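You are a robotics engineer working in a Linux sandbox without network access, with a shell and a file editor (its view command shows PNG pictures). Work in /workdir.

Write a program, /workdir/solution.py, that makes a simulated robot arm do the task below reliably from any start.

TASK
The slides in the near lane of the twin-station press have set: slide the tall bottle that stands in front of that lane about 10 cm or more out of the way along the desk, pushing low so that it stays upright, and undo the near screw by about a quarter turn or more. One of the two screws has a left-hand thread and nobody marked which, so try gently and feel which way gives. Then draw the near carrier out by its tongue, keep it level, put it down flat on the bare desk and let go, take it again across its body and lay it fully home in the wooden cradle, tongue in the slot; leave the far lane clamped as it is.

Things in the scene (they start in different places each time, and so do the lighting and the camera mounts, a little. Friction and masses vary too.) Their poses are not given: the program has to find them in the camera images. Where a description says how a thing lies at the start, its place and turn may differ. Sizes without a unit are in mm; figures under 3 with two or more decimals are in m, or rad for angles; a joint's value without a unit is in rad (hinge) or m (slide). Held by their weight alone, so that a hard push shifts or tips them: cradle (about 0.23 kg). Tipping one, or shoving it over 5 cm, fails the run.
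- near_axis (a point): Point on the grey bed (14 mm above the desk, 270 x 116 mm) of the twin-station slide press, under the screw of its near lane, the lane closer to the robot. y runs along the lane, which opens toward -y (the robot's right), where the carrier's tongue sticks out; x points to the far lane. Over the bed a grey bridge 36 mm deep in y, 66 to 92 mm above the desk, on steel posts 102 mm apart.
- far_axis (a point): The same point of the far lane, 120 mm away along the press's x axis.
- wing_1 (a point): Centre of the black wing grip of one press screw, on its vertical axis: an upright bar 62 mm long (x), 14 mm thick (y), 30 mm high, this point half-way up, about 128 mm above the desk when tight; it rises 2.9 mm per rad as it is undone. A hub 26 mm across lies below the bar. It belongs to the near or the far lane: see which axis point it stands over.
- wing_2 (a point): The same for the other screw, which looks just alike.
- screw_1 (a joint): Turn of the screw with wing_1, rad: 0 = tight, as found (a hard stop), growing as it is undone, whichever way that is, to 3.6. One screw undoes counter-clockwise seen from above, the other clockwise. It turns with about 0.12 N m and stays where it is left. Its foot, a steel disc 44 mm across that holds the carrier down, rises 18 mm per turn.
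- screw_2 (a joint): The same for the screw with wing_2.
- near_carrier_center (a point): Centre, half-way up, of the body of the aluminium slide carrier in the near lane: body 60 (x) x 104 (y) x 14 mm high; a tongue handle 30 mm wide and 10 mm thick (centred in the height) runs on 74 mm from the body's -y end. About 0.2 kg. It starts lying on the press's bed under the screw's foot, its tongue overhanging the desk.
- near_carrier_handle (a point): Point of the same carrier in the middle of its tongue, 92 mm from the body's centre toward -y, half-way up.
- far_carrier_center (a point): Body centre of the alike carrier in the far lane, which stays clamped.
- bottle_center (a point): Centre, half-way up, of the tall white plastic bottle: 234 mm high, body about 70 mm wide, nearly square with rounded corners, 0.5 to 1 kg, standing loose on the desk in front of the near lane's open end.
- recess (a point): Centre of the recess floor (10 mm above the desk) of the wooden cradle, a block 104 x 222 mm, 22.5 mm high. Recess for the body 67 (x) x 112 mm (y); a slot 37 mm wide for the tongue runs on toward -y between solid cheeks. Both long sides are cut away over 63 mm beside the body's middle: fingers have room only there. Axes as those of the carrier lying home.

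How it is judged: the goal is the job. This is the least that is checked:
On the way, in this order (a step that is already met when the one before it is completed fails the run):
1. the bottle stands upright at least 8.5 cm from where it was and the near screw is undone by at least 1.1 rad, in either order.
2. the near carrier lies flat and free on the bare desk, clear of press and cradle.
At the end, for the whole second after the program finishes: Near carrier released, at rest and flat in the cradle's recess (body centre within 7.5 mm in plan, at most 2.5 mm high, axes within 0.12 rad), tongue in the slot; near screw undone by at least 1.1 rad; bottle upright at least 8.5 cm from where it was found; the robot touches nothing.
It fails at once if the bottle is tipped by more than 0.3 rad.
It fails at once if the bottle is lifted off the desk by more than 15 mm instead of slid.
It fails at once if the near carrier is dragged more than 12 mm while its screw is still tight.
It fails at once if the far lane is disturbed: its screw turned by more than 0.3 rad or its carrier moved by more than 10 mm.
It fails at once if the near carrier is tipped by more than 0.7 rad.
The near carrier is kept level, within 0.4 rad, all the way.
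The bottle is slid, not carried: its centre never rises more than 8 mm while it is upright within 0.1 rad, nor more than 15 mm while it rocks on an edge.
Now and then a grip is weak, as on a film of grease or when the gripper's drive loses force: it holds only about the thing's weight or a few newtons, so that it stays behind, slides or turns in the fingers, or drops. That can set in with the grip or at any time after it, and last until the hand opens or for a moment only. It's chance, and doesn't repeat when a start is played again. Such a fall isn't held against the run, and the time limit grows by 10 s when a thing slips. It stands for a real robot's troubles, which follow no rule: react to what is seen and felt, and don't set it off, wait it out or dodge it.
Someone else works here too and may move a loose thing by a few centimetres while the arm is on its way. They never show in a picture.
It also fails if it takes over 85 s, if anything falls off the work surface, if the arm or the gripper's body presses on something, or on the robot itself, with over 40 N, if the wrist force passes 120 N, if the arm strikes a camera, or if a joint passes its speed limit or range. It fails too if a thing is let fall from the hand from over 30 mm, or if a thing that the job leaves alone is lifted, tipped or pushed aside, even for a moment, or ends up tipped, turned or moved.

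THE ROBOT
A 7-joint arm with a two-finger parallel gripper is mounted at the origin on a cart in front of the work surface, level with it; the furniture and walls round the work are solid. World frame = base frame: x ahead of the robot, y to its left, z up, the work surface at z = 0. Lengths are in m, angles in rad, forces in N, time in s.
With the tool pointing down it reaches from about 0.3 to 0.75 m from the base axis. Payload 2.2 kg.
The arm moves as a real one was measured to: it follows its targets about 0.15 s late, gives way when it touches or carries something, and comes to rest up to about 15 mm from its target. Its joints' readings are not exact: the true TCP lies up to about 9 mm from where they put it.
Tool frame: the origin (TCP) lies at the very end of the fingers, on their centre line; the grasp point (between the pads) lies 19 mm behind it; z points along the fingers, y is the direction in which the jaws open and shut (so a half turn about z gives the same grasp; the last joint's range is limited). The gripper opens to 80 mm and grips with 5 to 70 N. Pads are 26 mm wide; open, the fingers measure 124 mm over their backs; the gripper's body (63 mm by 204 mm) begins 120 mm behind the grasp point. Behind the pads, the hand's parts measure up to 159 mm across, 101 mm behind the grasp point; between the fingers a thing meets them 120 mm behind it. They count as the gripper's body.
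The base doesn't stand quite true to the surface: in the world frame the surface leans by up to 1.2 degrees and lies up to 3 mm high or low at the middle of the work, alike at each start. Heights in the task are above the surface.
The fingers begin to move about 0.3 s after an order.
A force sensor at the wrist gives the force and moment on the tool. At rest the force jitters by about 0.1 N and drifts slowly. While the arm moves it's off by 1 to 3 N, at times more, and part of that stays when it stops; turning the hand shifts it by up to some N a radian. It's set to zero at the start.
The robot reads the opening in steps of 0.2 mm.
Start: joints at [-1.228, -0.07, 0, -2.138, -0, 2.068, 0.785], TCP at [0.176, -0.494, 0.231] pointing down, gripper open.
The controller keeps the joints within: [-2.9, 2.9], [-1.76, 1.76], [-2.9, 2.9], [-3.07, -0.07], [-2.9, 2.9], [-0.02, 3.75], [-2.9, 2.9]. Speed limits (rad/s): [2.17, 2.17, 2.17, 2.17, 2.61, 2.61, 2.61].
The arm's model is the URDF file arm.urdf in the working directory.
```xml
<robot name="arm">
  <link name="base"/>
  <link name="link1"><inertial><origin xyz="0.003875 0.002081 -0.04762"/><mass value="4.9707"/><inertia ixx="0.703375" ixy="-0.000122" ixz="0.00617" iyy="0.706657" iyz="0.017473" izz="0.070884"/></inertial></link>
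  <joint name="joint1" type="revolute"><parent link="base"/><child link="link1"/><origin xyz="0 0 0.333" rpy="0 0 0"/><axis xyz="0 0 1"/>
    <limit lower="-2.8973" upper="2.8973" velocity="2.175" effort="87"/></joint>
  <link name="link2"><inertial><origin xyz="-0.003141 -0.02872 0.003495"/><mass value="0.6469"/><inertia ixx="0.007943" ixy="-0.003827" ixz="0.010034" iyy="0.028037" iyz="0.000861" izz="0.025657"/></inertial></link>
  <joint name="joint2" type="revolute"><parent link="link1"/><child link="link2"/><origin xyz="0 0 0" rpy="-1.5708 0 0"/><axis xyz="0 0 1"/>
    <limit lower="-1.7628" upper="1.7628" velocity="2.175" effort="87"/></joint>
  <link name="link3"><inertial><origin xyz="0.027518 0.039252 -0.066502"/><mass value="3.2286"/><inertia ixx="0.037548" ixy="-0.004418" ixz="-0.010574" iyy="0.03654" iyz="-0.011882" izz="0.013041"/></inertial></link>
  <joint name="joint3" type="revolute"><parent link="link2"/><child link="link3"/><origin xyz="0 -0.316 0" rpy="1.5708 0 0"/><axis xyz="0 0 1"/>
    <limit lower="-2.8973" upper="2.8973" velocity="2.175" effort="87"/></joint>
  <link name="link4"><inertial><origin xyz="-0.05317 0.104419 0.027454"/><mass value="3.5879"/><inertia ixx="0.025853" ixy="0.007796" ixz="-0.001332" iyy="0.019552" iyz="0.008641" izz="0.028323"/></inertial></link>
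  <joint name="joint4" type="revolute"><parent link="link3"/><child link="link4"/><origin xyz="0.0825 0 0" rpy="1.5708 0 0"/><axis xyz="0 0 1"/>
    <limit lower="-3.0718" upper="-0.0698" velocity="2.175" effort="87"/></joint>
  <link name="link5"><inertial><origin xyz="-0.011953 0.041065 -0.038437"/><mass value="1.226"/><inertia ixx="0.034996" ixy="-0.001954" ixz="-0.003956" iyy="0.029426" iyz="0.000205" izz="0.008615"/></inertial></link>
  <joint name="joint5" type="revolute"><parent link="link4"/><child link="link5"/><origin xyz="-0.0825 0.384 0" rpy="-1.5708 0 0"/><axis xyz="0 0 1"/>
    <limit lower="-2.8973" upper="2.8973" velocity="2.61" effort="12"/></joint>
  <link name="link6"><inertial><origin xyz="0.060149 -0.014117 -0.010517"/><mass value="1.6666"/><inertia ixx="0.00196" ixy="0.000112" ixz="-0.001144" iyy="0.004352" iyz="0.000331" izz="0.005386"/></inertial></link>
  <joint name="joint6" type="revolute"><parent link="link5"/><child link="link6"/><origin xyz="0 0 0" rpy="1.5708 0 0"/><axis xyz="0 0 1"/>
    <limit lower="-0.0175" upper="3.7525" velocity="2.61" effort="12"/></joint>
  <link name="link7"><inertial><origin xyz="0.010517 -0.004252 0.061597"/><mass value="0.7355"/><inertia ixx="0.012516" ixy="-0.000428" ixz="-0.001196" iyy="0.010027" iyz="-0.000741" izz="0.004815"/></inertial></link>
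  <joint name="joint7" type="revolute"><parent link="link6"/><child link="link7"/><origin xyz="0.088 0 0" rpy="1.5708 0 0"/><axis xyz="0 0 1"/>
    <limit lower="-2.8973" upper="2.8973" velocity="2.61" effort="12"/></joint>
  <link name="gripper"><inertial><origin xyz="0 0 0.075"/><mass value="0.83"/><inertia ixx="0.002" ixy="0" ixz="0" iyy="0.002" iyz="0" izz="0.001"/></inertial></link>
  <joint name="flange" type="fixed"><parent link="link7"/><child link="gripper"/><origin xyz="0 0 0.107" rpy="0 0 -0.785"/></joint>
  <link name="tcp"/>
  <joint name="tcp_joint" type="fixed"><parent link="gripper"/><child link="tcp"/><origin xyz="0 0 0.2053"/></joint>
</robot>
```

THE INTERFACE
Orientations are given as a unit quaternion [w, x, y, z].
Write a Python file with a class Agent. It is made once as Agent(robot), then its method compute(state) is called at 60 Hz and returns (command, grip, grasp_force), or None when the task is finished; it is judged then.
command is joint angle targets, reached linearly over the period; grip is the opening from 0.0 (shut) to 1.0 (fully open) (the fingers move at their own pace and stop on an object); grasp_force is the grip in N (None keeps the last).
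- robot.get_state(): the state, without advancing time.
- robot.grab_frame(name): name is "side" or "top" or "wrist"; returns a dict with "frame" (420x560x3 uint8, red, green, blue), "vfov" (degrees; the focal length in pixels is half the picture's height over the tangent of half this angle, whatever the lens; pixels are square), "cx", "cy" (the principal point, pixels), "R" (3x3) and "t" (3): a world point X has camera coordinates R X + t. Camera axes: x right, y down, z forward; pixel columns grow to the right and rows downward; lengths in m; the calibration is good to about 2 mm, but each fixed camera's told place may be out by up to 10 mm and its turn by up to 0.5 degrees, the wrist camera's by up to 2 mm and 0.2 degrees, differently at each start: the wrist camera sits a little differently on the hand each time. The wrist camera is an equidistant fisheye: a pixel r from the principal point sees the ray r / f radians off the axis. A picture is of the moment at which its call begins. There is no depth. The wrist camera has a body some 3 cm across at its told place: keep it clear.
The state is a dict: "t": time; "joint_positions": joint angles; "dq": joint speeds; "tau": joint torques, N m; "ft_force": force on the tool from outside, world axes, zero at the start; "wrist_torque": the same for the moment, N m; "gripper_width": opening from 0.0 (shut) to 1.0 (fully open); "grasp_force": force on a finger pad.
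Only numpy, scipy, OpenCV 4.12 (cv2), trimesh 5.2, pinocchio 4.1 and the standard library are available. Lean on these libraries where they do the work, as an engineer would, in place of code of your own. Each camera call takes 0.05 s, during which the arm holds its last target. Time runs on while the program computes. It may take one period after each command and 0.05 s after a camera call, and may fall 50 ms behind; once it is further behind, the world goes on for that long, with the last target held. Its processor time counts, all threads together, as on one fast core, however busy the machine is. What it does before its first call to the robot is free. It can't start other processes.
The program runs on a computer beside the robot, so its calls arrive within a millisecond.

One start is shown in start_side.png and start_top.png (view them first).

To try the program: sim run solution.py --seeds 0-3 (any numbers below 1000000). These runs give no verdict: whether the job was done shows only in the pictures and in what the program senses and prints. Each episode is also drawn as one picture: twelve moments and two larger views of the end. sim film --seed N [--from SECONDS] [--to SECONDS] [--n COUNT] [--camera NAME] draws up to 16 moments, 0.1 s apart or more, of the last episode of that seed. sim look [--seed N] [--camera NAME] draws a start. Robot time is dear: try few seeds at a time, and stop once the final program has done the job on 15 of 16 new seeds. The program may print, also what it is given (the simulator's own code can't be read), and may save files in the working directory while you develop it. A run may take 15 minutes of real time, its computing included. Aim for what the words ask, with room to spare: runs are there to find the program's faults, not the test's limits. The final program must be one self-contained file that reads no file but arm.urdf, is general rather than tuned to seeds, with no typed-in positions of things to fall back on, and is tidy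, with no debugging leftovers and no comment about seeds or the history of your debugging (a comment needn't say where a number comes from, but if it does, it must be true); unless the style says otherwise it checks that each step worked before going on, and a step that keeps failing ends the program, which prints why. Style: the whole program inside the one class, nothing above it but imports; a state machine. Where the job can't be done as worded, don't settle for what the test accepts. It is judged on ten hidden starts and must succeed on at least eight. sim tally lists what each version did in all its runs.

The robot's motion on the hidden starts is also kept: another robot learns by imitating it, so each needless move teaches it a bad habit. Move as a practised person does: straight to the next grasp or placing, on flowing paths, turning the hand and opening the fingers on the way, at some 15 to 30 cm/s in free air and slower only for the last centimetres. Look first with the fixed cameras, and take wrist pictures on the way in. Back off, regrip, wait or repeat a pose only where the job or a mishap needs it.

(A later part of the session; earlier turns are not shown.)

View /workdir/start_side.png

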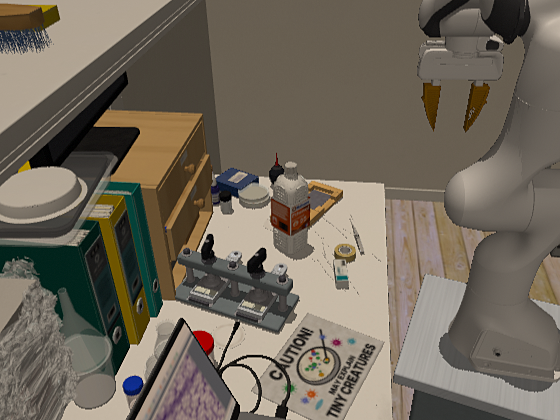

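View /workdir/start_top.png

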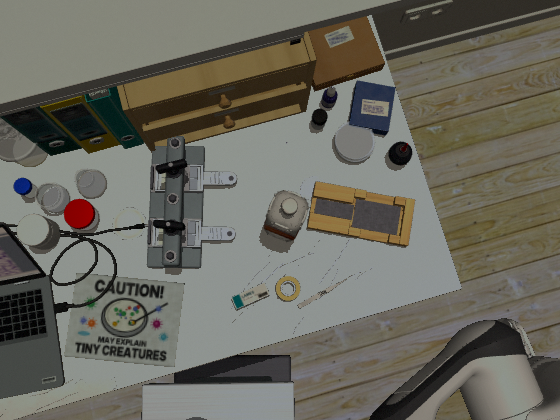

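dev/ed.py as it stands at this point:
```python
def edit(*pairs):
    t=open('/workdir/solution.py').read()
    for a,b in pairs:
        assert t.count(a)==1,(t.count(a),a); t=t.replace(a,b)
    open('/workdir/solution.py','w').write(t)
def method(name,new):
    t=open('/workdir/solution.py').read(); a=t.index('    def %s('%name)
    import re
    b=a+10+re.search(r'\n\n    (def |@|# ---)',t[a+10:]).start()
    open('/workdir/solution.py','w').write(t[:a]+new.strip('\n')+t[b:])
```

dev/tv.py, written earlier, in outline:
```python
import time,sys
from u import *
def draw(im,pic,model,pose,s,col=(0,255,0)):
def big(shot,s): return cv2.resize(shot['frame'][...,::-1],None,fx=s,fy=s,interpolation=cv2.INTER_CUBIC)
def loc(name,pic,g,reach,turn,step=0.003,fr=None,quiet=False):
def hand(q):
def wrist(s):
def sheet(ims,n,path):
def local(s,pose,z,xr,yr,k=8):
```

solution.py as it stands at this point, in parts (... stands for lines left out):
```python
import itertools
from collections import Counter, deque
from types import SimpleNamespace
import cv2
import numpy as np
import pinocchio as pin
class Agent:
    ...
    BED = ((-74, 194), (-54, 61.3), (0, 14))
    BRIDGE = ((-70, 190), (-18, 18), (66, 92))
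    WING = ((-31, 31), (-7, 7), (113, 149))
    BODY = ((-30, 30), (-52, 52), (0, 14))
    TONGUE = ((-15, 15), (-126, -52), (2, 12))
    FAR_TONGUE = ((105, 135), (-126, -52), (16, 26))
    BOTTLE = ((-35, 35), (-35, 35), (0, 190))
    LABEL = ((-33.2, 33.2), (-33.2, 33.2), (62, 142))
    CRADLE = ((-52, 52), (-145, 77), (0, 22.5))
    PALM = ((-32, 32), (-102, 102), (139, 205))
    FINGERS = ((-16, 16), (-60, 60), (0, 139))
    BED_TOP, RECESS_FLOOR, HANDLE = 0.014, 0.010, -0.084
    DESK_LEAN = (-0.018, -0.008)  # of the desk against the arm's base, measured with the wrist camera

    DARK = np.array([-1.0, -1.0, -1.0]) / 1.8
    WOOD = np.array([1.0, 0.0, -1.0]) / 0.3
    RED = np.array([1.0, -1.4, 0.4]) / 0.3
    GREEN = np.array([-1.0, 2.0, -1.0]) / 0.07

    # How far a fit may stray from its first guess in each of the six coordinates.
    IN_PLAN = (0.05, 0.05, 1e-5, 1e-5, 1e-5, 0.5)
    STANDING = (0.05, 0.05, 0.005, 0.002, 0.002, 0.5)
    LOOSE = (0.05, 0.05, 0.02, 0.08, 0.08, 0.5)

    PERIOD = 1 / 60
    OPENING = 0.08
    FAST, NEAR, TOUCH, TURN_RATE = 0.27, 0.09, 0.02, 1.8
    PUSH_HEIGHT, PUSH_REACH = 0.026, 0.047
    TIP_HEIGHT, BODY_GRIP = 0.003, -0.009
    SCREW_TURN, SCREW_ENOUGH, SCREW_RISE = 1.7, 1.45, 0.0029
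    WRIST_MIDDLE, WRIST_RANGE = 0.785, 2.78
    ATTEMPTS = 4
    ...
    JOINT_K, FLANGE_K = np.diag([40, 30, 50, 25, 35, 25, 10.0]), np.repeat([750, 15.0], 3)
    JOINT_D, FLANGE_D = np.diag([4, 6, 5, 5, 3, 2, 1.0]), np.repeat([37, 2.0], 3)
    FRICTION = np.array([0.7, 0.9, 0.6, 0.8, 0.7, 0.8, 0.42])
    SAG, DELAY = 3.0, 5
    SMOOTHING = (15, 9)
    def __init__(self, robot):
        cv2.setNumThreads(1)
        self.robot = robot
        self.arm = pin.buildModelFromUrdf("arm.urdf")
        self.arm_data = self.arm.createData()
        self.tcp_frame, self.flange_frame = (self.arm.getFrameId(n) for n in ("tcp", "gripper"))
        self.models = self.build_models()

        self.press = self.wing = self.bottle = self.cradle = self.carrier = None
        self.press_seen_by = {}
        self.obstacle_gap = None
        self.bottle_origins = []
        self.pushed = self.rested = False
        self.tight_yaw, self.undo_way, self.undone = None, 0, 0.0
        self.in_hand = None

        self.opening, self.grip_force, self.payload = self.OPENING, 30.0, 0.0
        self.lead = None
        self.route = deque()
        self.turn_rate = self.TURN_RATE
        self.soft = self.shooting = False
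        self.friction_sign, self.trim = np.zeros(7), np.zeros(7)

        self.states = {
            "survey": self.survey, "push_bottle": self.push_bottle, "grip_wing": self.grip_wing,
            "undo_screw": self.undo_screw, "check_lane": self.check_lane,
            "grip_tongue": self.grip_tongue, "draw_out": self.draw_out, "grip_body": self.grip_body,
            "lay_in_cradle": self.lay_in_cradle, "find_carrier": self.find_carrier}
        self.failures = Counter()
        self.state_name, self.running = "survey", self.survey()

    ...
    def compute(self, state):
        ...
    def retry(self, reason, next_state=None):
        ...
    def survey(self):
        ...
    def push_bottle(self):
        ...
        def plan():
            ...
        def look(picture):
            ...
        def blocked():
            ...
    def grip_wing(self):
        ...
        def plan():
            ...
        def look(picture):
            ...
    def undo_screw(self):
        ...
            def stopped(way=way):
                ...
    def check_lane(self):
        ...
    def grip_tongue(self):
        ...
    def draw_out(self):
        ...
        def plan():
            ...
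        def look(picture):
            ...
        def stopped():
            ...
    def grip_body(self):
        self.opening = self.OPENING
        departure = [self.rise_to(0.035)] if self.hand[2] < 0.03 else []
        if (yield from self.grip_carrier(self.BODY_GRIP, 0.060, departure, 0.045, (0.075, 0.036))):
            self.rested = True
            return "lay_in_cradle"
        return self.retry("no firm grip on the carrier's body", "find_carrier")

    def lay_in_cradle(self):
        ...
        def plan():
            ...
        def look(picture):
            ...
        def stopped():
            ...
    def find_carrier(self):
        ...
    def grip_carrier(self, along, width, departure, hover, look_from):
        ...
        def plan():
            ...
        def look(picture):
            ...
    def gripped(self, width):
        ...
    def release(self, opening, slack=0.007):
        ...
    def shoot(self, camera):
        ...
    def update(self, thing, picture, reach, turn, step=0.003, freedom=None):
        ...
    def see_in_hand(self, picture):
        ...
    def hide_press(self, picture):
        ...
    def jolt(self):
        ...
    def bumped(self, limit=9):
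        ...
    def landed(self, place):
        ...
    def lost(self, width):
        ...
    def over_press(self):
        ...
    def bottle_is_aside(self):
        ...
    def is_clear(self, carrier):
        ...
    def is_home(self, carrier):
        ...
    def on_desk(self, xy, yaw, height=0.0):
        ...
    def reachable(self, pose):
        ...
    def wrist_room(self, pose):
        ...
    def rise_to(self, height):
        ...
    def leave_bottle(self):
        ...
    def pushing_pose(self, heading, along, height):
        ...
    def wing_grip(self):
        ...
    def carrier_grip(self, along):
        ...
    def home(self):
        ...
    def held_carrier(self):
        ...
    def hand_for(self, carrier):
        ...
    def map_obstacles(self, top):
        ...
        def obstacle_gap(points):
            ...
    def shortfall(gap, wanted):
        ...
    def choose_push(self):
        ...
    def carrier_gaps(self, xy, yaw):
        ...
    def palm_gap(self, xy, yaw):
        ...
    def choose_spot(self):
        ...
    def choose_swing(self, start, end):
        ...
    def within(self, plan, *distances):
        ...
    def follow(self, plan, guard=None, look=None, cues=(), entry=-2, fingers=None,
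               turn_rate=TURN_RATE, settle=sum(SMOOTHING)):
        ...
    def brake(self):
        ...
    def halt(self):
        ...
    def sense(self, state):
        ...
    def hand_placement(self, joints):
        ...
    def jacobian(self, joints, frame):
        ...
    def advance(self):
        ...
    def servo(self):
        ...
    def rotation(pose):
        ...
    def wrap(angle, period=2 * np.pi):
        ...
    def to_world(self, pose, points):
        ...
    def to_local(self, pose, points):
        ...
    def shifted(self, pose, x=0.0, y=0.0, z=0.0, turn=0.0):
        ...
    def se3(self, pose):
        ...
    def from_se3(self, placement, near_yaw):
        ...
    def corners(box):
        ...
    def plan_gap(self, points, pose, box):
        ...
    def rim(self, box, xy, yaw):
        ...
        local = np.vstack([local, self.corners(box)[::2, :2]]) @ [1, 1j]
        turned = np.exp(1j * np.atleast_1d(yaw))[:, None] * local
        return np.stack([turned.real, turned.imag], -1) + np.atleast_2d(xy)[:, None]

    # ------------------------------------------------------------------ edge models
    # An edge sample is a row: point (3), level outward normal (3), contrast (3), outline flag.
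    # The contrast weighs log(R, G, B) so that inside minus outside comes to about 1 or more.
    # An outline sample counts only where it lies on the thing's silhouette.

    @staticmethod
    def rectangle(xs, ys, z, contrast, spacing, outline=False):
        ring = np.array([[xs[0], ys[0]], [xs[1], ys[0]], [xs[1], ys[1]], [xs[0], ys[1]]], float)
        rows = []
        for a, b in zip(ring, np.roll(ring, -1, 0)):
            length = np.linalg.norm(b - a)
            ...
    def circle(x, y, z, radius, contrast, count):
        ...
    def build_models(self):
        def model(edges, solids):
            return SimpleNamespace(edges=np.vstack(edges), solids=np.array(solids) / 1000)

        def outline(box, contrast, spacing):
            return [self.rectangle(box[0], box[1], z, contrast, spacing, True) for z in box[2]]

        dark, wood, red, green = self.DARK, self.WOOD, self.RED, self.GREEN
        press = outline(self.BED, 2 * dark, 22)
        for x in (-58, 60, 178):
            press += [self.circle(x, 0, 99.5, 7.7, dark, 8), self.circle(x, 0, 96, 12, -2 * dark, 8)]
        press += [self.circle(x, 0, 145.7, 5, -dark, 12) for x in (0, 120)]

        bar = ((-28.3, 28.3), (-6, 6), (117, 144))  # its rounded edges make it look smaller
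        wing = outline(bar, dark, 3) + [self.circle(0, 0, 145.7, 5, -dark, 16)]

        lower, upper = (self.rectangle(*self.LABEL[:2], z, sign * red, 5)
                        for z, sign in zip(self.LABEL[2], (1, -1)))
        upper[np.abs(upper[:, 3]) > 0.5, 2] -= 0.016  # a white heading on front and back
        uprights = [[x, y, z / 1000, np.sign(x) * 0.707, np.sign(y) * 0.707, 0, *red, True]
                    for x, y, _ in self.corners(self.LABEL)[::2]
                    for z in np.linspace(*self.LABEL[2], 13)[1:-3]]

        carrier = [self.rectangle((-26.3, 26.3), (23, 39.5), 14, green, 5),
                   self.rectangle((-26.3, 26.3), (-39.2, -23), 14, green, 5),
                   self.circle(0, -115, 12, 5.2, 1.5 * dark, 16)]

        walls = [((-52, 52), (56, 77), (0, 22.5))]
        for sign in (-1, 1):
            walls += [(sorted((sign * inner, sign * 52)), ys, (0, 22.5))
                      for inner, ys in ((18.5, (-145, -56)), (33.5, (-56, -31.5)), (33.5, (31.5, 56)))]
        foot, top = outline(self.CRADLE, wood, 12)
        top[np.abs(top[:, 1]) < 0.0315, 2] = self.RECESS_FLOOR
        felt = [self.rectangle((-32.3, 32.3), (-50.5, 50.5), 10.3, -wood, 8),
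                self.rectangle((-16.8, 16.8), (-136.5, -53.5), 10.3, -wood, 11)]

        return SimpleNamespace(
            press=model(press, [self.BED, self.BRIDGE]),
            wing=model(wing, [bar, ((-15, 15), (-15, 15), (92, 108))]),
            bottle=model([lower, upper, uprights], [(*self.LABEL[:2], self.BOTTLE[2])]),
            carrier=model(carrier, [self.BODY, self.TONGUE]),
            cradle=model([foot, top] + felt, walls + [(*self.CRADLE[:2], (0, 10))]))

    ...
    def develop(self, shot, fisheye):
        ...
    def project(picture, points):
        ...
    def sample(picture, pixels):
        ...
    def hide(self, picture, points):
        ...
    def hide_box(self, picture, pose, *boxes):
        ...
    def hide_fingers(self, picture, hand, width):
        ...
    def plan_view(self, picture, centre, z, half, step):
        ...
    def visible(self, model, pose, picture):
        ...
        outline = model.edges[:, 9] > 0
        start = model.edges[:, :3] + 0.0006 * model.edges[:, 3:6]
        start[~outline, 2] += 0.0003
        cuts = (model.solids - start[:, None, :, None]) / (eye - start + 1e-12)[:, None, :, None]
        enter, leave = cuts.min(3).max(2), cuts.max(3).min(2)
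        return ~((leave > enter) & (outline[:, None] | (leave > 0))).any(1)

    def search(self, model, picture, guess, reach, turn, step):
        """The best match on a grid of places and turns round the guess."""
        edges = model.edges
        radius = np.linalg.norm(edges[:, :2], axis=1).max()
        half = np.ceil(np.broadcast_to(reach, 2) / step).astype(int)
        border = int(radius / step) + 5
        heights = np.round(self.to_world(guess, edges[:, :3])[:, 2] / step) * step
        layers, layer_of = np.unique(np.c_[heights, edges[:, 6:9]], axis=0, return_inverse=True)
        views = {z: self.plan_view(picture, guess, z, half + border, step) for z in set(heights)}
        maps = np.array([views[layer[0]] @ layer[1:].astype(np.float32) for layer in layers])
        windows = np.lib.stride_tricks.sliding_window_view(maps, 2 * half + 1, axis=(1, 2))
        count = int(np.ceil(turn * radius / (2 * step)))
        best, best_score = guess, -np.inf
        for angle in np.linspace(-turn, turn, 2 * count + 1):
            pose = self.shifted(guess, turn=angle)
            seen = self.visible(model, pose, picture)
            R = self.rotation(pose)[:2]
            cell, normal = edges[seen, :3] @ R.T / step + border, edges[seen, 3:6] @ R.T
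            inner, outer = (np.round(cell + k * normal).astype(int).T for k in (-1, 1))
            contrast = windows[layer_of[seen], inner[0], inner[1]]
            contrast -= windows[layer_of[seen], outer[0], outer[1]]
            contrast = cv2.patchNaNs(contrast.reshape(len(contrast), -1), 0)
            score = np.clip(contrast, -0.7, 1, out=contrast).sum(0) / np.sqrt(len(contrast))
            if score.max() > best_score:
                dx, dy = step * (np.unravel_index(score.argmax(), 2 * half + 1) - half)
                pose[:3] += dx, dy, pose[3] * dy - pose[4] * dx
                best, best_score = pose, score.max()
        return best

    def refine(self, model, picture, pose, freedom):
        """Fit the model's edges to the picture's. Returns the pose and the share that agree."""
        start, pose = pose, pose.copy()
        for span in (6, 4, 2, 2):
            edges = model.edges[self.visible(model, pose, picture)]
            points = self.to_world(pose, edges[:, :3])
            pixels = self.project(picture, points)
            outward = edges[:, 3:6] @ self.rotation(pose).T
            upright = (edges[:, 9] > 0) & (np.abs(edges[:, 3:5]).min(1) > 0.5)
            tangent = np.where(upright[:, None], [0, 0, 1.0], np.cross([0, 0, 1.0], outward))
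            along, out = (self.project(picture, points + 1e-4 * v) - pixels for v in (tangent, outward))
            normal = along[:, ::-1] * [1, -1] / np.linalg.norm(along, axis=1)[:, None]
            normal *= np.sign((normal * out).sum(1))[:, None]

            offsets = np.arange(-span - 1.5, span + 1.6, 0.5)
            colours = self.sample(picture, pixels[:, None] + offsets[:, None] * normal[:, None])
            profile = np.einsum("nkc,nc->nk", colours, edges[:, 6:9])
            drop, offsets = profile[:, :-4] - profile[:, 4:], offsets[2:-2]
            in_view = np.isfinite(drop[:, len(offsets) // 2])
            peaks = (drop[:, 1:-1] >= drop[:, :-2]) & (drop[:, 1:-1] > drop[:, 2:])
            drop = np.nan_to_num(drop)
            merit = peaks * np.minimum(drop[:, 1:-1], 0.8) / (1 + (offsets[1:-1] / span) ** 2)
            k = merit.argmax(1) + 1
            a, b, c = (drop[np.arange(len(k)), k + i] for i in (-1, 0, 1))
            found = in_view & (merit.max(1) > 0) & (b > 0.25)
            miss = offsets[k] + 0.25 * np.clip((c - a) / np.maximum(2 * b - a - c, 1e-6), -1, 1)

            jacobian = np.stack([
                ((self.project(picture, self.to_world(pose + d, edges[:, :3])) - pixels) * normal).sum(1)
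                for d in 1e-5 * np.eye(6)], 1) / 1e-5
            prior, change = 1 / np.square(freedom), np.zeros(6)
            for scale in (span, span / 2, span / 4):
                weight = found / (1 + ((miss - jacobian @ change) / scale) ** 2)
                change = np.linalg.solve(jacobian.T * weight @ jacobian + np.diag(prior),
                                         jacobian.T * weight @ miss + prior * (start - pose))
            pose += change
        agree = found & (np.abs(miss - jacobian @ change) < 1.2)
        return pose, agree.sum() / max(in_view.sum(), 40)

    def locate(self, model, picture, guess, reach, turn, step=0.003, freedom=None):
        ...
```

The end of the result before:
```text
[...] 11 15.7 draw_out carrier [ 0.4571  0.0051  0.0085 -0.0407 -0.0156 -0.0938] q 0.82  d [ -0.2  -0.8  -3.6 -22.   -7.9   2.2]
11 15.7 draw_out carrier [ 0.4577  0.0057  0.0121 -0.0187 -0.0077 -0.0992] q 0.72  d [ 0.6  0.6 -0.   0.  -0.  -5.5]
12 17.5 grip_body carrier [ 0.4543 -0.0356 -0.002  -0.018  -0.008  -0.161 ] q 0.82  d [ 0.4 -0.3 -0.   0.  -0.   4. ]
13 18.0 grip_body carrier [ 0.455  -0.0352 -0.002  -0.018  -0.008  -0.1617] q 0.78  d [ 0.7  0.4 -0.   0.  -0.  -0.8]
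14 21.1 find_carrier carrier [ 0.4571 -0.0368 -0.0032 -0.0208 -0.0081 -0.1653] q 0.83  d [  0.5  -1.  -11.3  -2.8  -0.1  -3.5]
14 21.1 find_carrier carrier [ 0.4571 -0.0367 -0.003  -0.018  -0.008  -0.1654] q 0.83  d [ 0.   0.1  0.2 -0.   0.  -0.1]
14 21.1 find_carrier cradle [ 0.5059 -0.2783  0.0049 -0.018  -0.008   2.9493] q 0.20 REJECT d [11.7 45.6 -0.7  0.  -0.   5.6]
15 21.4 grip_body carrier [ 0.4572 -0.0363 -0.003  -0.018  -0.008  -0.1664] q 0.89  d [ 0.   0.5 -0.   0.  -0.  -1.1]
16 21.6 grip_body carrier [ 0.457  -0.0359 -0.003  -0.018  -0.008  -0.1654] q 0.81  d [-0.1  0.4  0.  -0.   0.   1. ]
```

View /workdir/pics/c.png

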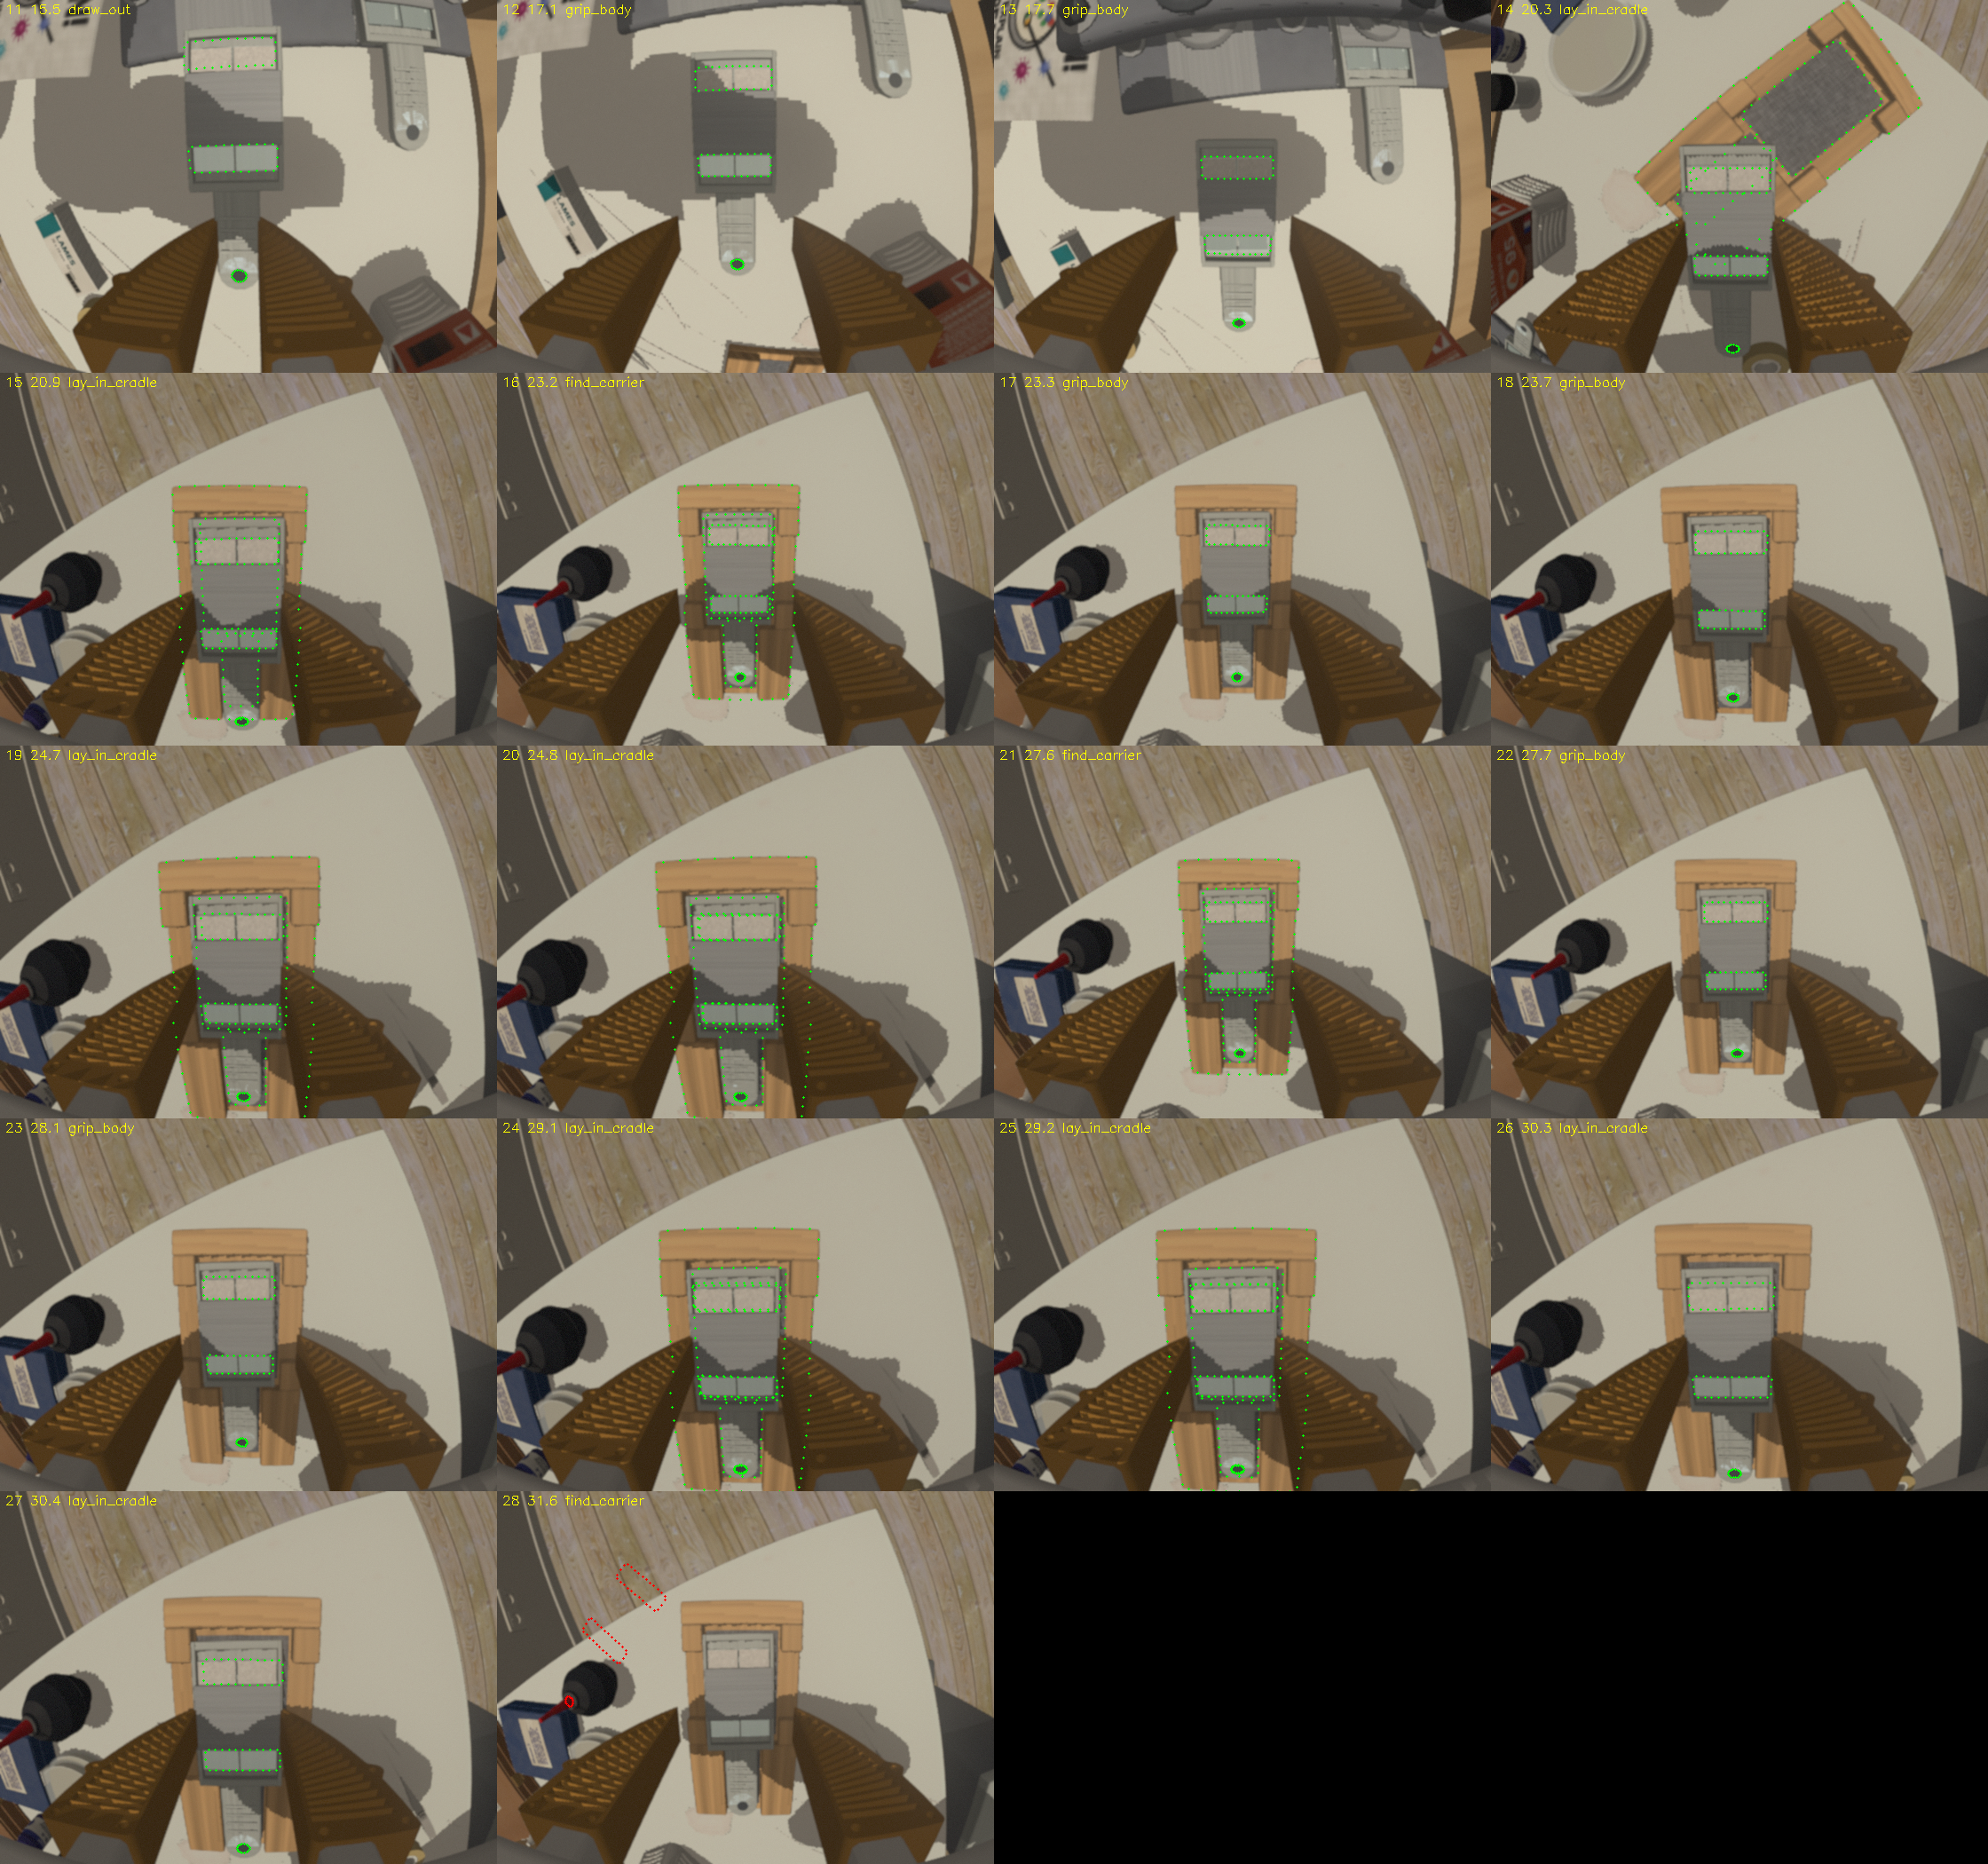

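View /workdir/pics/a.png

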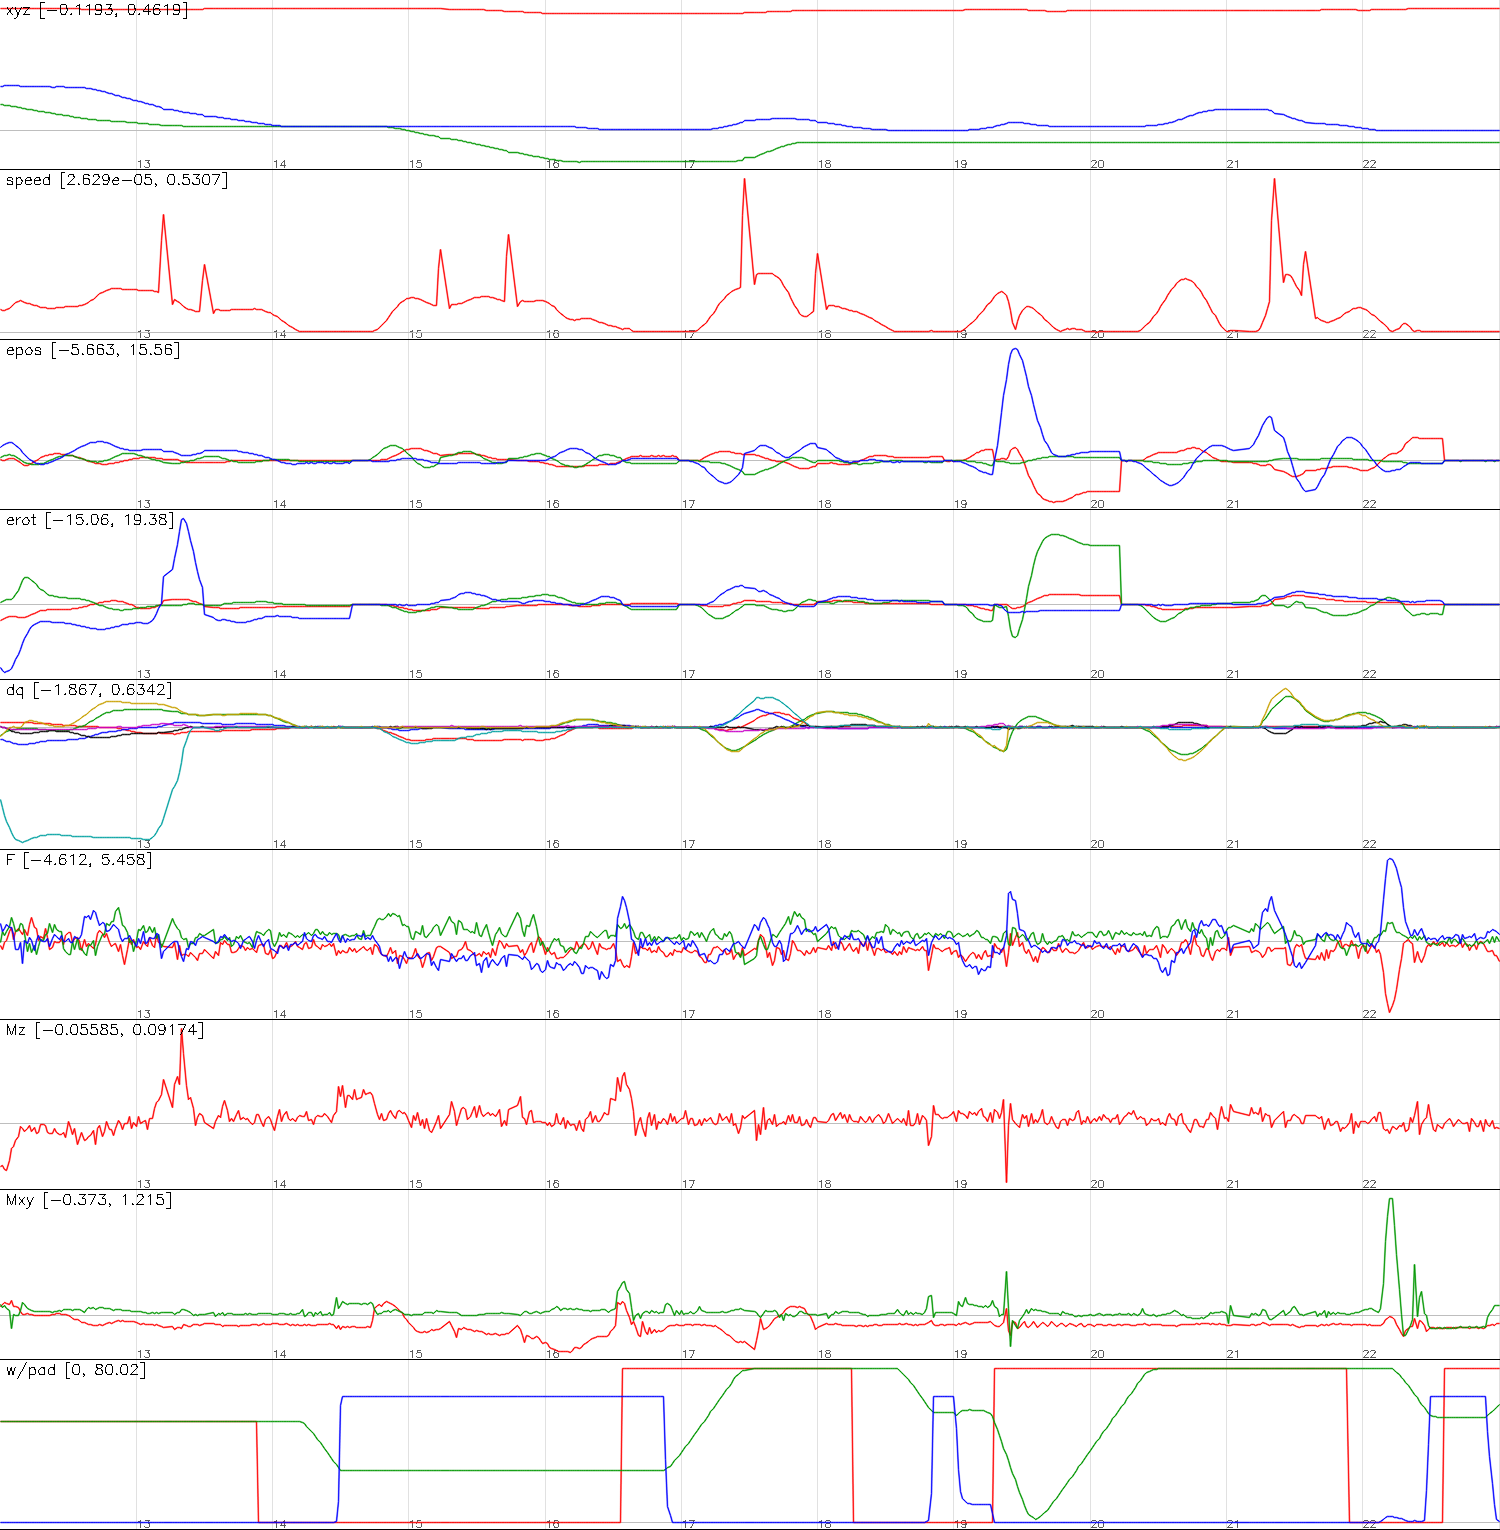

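```bash
cd /workdir/dev; for i in 0 1 2 3; do cp ../data/run$i.pkl ../data/old$i.pkl; done; python - <<'E'
from ed import *
edit(("""    # An outline sample counts only where it lies on the thing's silhouette.
""","""    # With the contrast ANY, a run of samples matches whatever change of colour they all share.
    # An outline sample counts only where it lies on the thing's silhouette.
"""),
("    GREEN = np.array([-1.0, 2.0, -1.0]) / 0.07\n","""    ANY = np.zeros(3)
    # Brightness and two hues from log(R, G, B), each scaled so that 1 is a clear difference.
    TONES = np.array([[1, 1, 1], [1, 0, -1], [-1, 2, -1]], np.float32) / np.float32([[0.7], [0.09], [0.09]])
"""),
("""            return SimpleNamespace(edges=np.vstack(edges), solids=np.array(solids) / 1000)
""","""            edges = np.vstack(edges)
            turns = np.abs(np.diff(edges[:, 2:9], axis=0)).max(1) > 1e-6
            run = np.where(edges[:, 6:9].any(1), -1, np.r_[0, np.cumsum(turns)])
            return SimpleNamespace(edges=edges, run=run, solids=np.array(solids) / 1000)
"""),
("""        dark, wood, red, green = self.DARK, self.WOOD, self.RED, self.GREEN""","        dark, wood, red = self.DARK, self.WOOD, self.RED"),
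("(23, 39.5), 14, green, 5)","(23, 39.5), 14, self.ANY, 5)"),("(-39.2, -23), 14, green, 5)","(-39.2, -23), 14, self.ANY, 5)"),
("""5.2, 1.5 * dark, 16)]
""","""5.2, 1.5 * dark, 24)]
        body, tongue = ((-29.5, 29.5), (-51.5, 51.5), (1, 13.5)), ((-14.7, 14.7), (-126, -51), (2.5, 11.5))
        carrier += outline(body, self.ANY, 10) + outline((tongue[0], (-110, -54), tongue[2]), self.ANY, 9)
"""),
("model(carrier, [self.BODY, self.TONGUE])","model(carrier, [body, tongue])"),
("""            edges = model.edges[self.visible(model, pose, picture)]
""","""            seen = self.visible(model, pose, picture)
            edges, run = model.edges[seen], model.run[seen]
"""),
("""            profile = np.einsum(""","""            across = colours[:, np.abs(offsets) <= max(span / 2, 1.5)]
            tones = np.clip(np.nan_to_num(across[:, 0] - across[:, -1]) @ self.TONES.T, -2, 2)
            for k in set(run) - {-1}:
                shared = tones[run == k].mean(0)
                edges[run == k, 6:9] = shared @ self.TONES / max(np.linalg.norm(shared), 0.5)
            profile = np.einsum("""))
method('search','''
    def search(self, model, picture, guess, reach, turn, step):
        """The best match on a grid of places and turns round the guess."""
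        free = model.edges[model.run >= 0]
        edges = np.vstack([model.edges[model.run < 0]] + [free + np.r_[np.zeros(6), tone, 0] for tone in self.TONES])
        source = np.r_[np.flatnonzero(model.run < 0), np.tile(np.flatnonzero(model.run >= 0), 3)]
        radius = np.linalg.norm(edges[:, :2], axis=1).max()
        half = np.ceil(np.broadcast_to(reach, 2) / step).astype(int)
        border = int(radius / step) + 5
        heights = np.round(self.to_world(guess, edges[:, :3])[:, 2] / step) * step
        layers, layer_of = np.unique(np.c_[heights, edges[:, 6:9]], axis=0, return_inverse=True)
        views = {z: self.plan_view(picture, guess, z, half + border, step) for z in set(heights)}
        maps = np.array([views[layer[0]] @ layer[1:].astype(np.float32) for layer in layers])
        windows = np.lib.stride_tricks.sliding_window_view(maps, 2 * half + 1, axis=(1, 2))
        count = int(np.ceil(turn * radius / (2 * step)))
        best, best_score = guess, -np.inf
        for angle in np.linspace(-turn, turn, 2 * count + 1):
            pose = self.shifted(guess, turn=angle)
            seen = self.visible(model, pose, picture)
            run, seen = model.run[seen & (model.run >= 0)], seen[source]
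            R = self.rotation(pose)[:2]
            cell, normal = edges[seen, :3] @ R.T / step + border, edges[seen, 3:6] @ R.T
            inner, outer = (np.round(cell + k * normal).astype(int).T for k in (-1, 1))
            contrast = windows[layer_of[seen], inner[0], inner[1]]
            contrast -= windows[layer_of[seen], outer[0], outer[1]]
            contrast = cv2.patchNaNs(np.clip(contrast, -1, 1, out=contrast).reshape(len(contrast), -1), 0)
            fixed = len(contrast) - 3 * len(run)
            score = contrast[:fixed].sum(0)
            if len(run):
                members = (np.unique(run)[:, None] == run).astype(np.float32)
                shared = np.linalg.norm(members @ contrast[fixed:].reshape(3, len(run), -1), axis=0)
                score += np.minimum(shared, members.sum(1, keepdims=True)).sum(0)
            score /= np.sqrt(fixed + len(run))
            if score.max() > best_score:
                dx, dy = step * (np.unravel_index(score.argmax(), 2 * half + 1) - half)
                pose[:3] += dx, dy, pose[3] * dy - pose[4] * dx
                best, best_score = pose, score.max()
        return best
''')
E
cat > t6.py <<'E'
from tv import *
np.set_printoptions(precision=1); rng=np.random.default_rng(0)
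for n in sys.argv[1:]:
  L,S,F=pickle.load(open(f'/workdir/data/{n}.pkl','rb')); last={f[0]:f for f in F if f[1]=='carrier'}
  for k,f in last.items():
    if k>18 and not (n=='old1' and k==28): continue
    g=f[3].copy() if k!=28 else f[2].copy(); g[3:5]=A.DESK_LEAN; st=S[k]['st']; h=S[k]['hand']
    if st in('draw_out','lay_in_cradle'): g[2]=h[2]-.003
    elif g[1]<-.25: g[2]=.013
    p=masked(S,f); t=time.process_time(); s=A.search(M.carrier,p,g+rng.uniform(-1,1,6)*[.02,.02,0,0,0,.2],.05,.4,.003); t=time.process_time()-t; s[2]=g[2]
    a,qa=A.refine(M.carrier,p,s,A.IN_PLAN); c,qc=A.refine(M.carrier,p,a,A.STANDING); b,qb=A.refine(M.carrier,p,a,A.LOOSE)
    w,qw=A.refine(M.carrier,p,A.search(M.carrier,p,g,.13,1.2,.003),A.LOOSE)
    A.hide_box(p,a,A.BODY,A.TONGUE); x,qx=A.refine(M.carrier,p,A.search(M.carrier,p,g,.09,1.2,.003),A.LOOSE)
    print(n,k,'%-13s'%st,'%2d ms'%(t*1e3),'plan %.2f'%qa,(a-g)[[0,1,5]]*1e3,'z %.2f %.1f'%(qc,(c-a)[2]*1e3),'loose %.2f'%qb,(b-a)[1:5]*1e3,'wide %.2f %.0f'%(qw,np.linalg.norm((w-a)[:2])*1e3),'false %.2f'%qx)
E
OMP_NUM_THREADS=1 python t6.py old0 old1 old2 old3
```

```text
old0 8 grip_tongue   39 ms plan 0.65 [-0.3  0.2  0.9] z 0.64 -4.2 loose 0.61 [-1.6 -3.3 12.  18.1] wide 0.81 122 false 0.29
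old0 9 grip_tongue   27 ms plan 0.68 [-0.5 -0.   2.8] z 0.67 -3.9 loose 0.69 [-1.5 -3.6  4.4 42.3] wide 0.84 122 false 0.29
old0 10 draw_out      25 ms plan 0.74 [-0.3  1.8  2.8] z 0.75 -2.2 loose 0.75 [-0.7 -1.9  2.7 14. ] wide 0.75 1 false 0.32
old0 11 draw_out      29 ms plan 0.49 [ 0.7  0.1 -5.3] z 0.73 -3.7 loose 0.72 [ -0.   -3.    6.1 -18.3] wide 0.72 0 false 0.18
old0 12 grip_body     25 ms plan 0.63 [-0.2  0.1  2.4] z 0.66 -2.0 loose 0.68 [-0.4 -1.4  5.4 14.1] wide 0.69 0 false 0.09
old0 13 grip_body     25 ms plan 0.77 [-0.   0.1 -0.3] z 0.75 -0.8 loose 0.73 [ -1.9  -4.3 -20.6  11.2] wide 0.73 2 false 0.26
old0 14 lay_in_cradle 29 ms plan 0.81 [-0.   0.2  0.2] z 0.83 -0.4 loose 0.82 [-0.1 -0.  -7.4  5.5] wide 0.82 0 false 0.29
old0 15 lay_in_cradle 26 ms plan 0.82 [0.2 0.  1.8] z 0.82 0.3 loose 0.86 [ -0.7   2.  -13.8   4.3] wide 0.86 1 false 0.26
old0 16 find_carrier  25 ms plan 0.73 [0.5 0.  1.7] z 0.77 0.8 loose 0.81 [ -1.3   5.  -38.7 -14.1] wide 0.80 2 false 0.21
old1 8 grip_tongue   24 ms plan 0.81 [-2.5 -0.5 24.7] z 0.90 -3.4 loose 0.86 [ -0.7  -2.9   8.  -36. ] wide 0.87 1 false 0.25
old1 9 grip_tongue   26 ms plan 0.77 [-2.7 -0.4 24.4] z 0.82 -2.0 loose 0.82 [  0.8   4.5  44.5 -26.6] wide 0.80 1 false 0.34
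old1 10 draw_out      28 ms plan 0.57 [-0.7  0.2  6. ] z 0.74 -3.1 loose 0.72 [ -1.2  -5.8 -19.9   4.2] wide 0.72 1 false 0.41
old1 11 draw_out      28 ms plan 0.59 [ 1.  -1.3 -9.4] z 0.76 -2.9 loose 0.75 [-0.5 -3.4 -5.3 -3.9] wide 0.71 1 false 0.18
old1 12 grip_body     27 ms plan 0.88 [ 0.  -0.1  1. ] z 0.88 -0.9 loose 0.87 [-0.  -0.2 10.5 -9.9] wide 0.87 0 false 0.36
old1 13 grip_body     24 ms plan 0.91 [-0.4 -0.   5. ] z 0.90 -0.2 loose 0.91 [  0.2   0.7   7.3 -18.6] wide 0.91 0 false 0.13
old1 14 lay_in_cradle 25 ms plan 0.81 [ 3.6 -2.9 12.5] z 0.82 -1.0 loose 0.84 [  0.6  -2.1 -11.4  24.9] wide 0.84 1 false 0.22
old1 15 lay_in_cradle 27 ms plan 0.58 [-0.7 -0.7 -3.2] z 0.64 -6.3 loose 0.75 [ -0.2  -0.7 -34.2  46.5] wide 0.75 1 false 0.23
old1 16 find_carrier  28 ms plan 0.66 [ 2.4  2.3 20.1] z 0.64 0.4 loose 0.71 [ -0.7   3.6 -24.3  16.3] wide 0.70 1 false 0.25
old1 17 grip_body     31 ms plan 0.70 [ 2.   2.2 19. ] z 0.70 0.3 loose 0.74 [ -0.8   3.3 -21.5  19.5] wide 0.74 1 false 0.23
old1 18 grip_body     24 ms plan 0.63 [0.1 2.7 5.4] z 0.62 0.4 loose 0.58 [ -1.4   4.5 -25.1  22.2] wide 0.59 1 false 0.22
old1 28 find_carrier  32 ms plan 0.29 [ 6.9 18.1 29. ] z 0.38 8.5 loose 0.57 [  -6.1   21.1 -141.2   -1.1] wide 0.59 8 false 0.24
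old2 8 grip_tongue   30 ms plan 0.77 [  1.4   0.5 -12.9] z 0.74 0.9 loose 0.81 [  0.2   4.1  43.  -41.8] wide 0.73 119 false 0.30
old2 9 grip_tongue   26 ms plan 0.79 [ 0.7  0.3 -4.9] z 0.80 0.5 loose 0.80 [  0.5   3.3  25.8 -71.6] wide 0.89 119 false 0.38
old2 10 draw_out      27 ms plan 0.71 [  1.3   0.4 -11.7] z 0.75 -2.1 loose 0.74 [ -1.3  -4.4 -14.9  22.1] wide 0.79 2 false 0.41
old2 11 draw_out      26 ms plan 0.67 [-0.4  0.8  3.5] z 0.81 -2.8 loose 0.78 [-1.1 -3.  -4.4  7.2] wide 0.80 1 false 0.18
old2 12 grip_body     31 ms plan 0.77 [ 1.   0.  -6.5] z 0.80 -0.6 loose 0.80 [  0.    1.3  18.3 -11. ] wide 0.80 1 false 0.30
old2 13 grip_body     28 ms plan 0.80 [0.1 0.  0. ] z 0.79 -0.9 loose 0.78 [ -1.8  -3.8 -28.  -45. ] wide 0.78 2 false 0.24
old2 14 find_carrier  29 ms plan 0.91 [ 0.4 -0.3 -0.6] z 0.88 -0.2 loose 0.88 [ -0.7  -1.8 -16.7 -23.7] wide 0.88 1 false 0.26
old2 15 grip_body     25 ms plan 0.88 [ 0.4 -0.2 -0.6] z 0.90 -1.4 loose 0.92 [ -1.3  -3.4 -16.2 -16. ] wide 0.93 1 false 0.25
old2 16 grip_body     29 ms plan 0.81 [ 0.6 -0.4 -4.2] z 0.82 0.2 loose 0.78 [ -1.1  -2.9 -26.  -30. ] wide 0.76 1 false 0.23
old2 17 find_carrier  32 ms plan 0.86 [ 0.3 -0.3 -0.2] z 0.84 -1.1 loose 0.87 [ -1.   -2.4 -16.3 -23.2] wide 0.88 1 false 0.26
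old2 18 grip_body     30 ms plan 0.90 [ 0.3 -0.1  0.4] z 0.87 -1.9 loose 0.89 [ -0.6  -1.    2.1 -18.5] wide 0.89 1 false 0.25
old3 8 grip_tongue   30 ms plan 0.80 [0.2 0.2 0.6] z 0.73 5.2 loose 0.72 [ 2.1  8.  35.5 -5.8] wide 0.72 2 false 0.42
old3 9 grip_tongue   28 ms plan 0.80 [-0.2 -0.1  3.5] z 0.76 4.4 loose 0.79 [  2.    5.3  16.6 -45.6] wide 0.79 2 false 0.35
old3 10 draw_out      25 ms plan 0.58 [ 0.9  0.7 -7.9] z 0.65 -2.5 loose 0.66 [ -1.4  -3.9 -10.8  14.2] wide 0.69 2 false 0.53
old3 11 draw_out      32 ms plan 0.57 [ 0.3 -0.1 -3. ] z 0.79 -2.8 loose 0.80 [-0.2 -3.  -1.7 11.5] wide 0.81 1 false 0.17
old3 12 grip_body     25 ms plan 0.70 [ 0.2 -0.2 -1.4] z 0.72 -1.4 loose 0.77 [ 0.1 -0.4  9.6 -6.1] wide 0.77 0 false 0.15
old3 13 grip_body     29 ms plan 0.96 [ 0.3  0.1 -0.2] z 0.95 0.4 loose 0.95 [  0.2   0.5  -3.9 -19.4] wide 0.95 0 false 0.29
old3 14 lay_in_cradle 25 ms plan 0.73 [ 1.2  2.  21. ] z 0.72 0.3 loose 0.76 [ -0.6   0.8 -50.4  33.9] wide 0.91 3 false 0.29
old3 15 lay_in_cradle 29 ms plan 0.86 [0.1 0.3 0.7] z 0.85 0.0 loose 0.83 [ 0.7 -1.5 13.5 13.9] wide 0.85 1 false 0.23
old3 16 find_carrier  23 ms plan 0.88 [ 0.  -0.5  1.1] z 0.88 -0.1 loose 0.95 [ -0.7   2.5 -22.9   0.5] wide 0.95 1 false 0.11
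```

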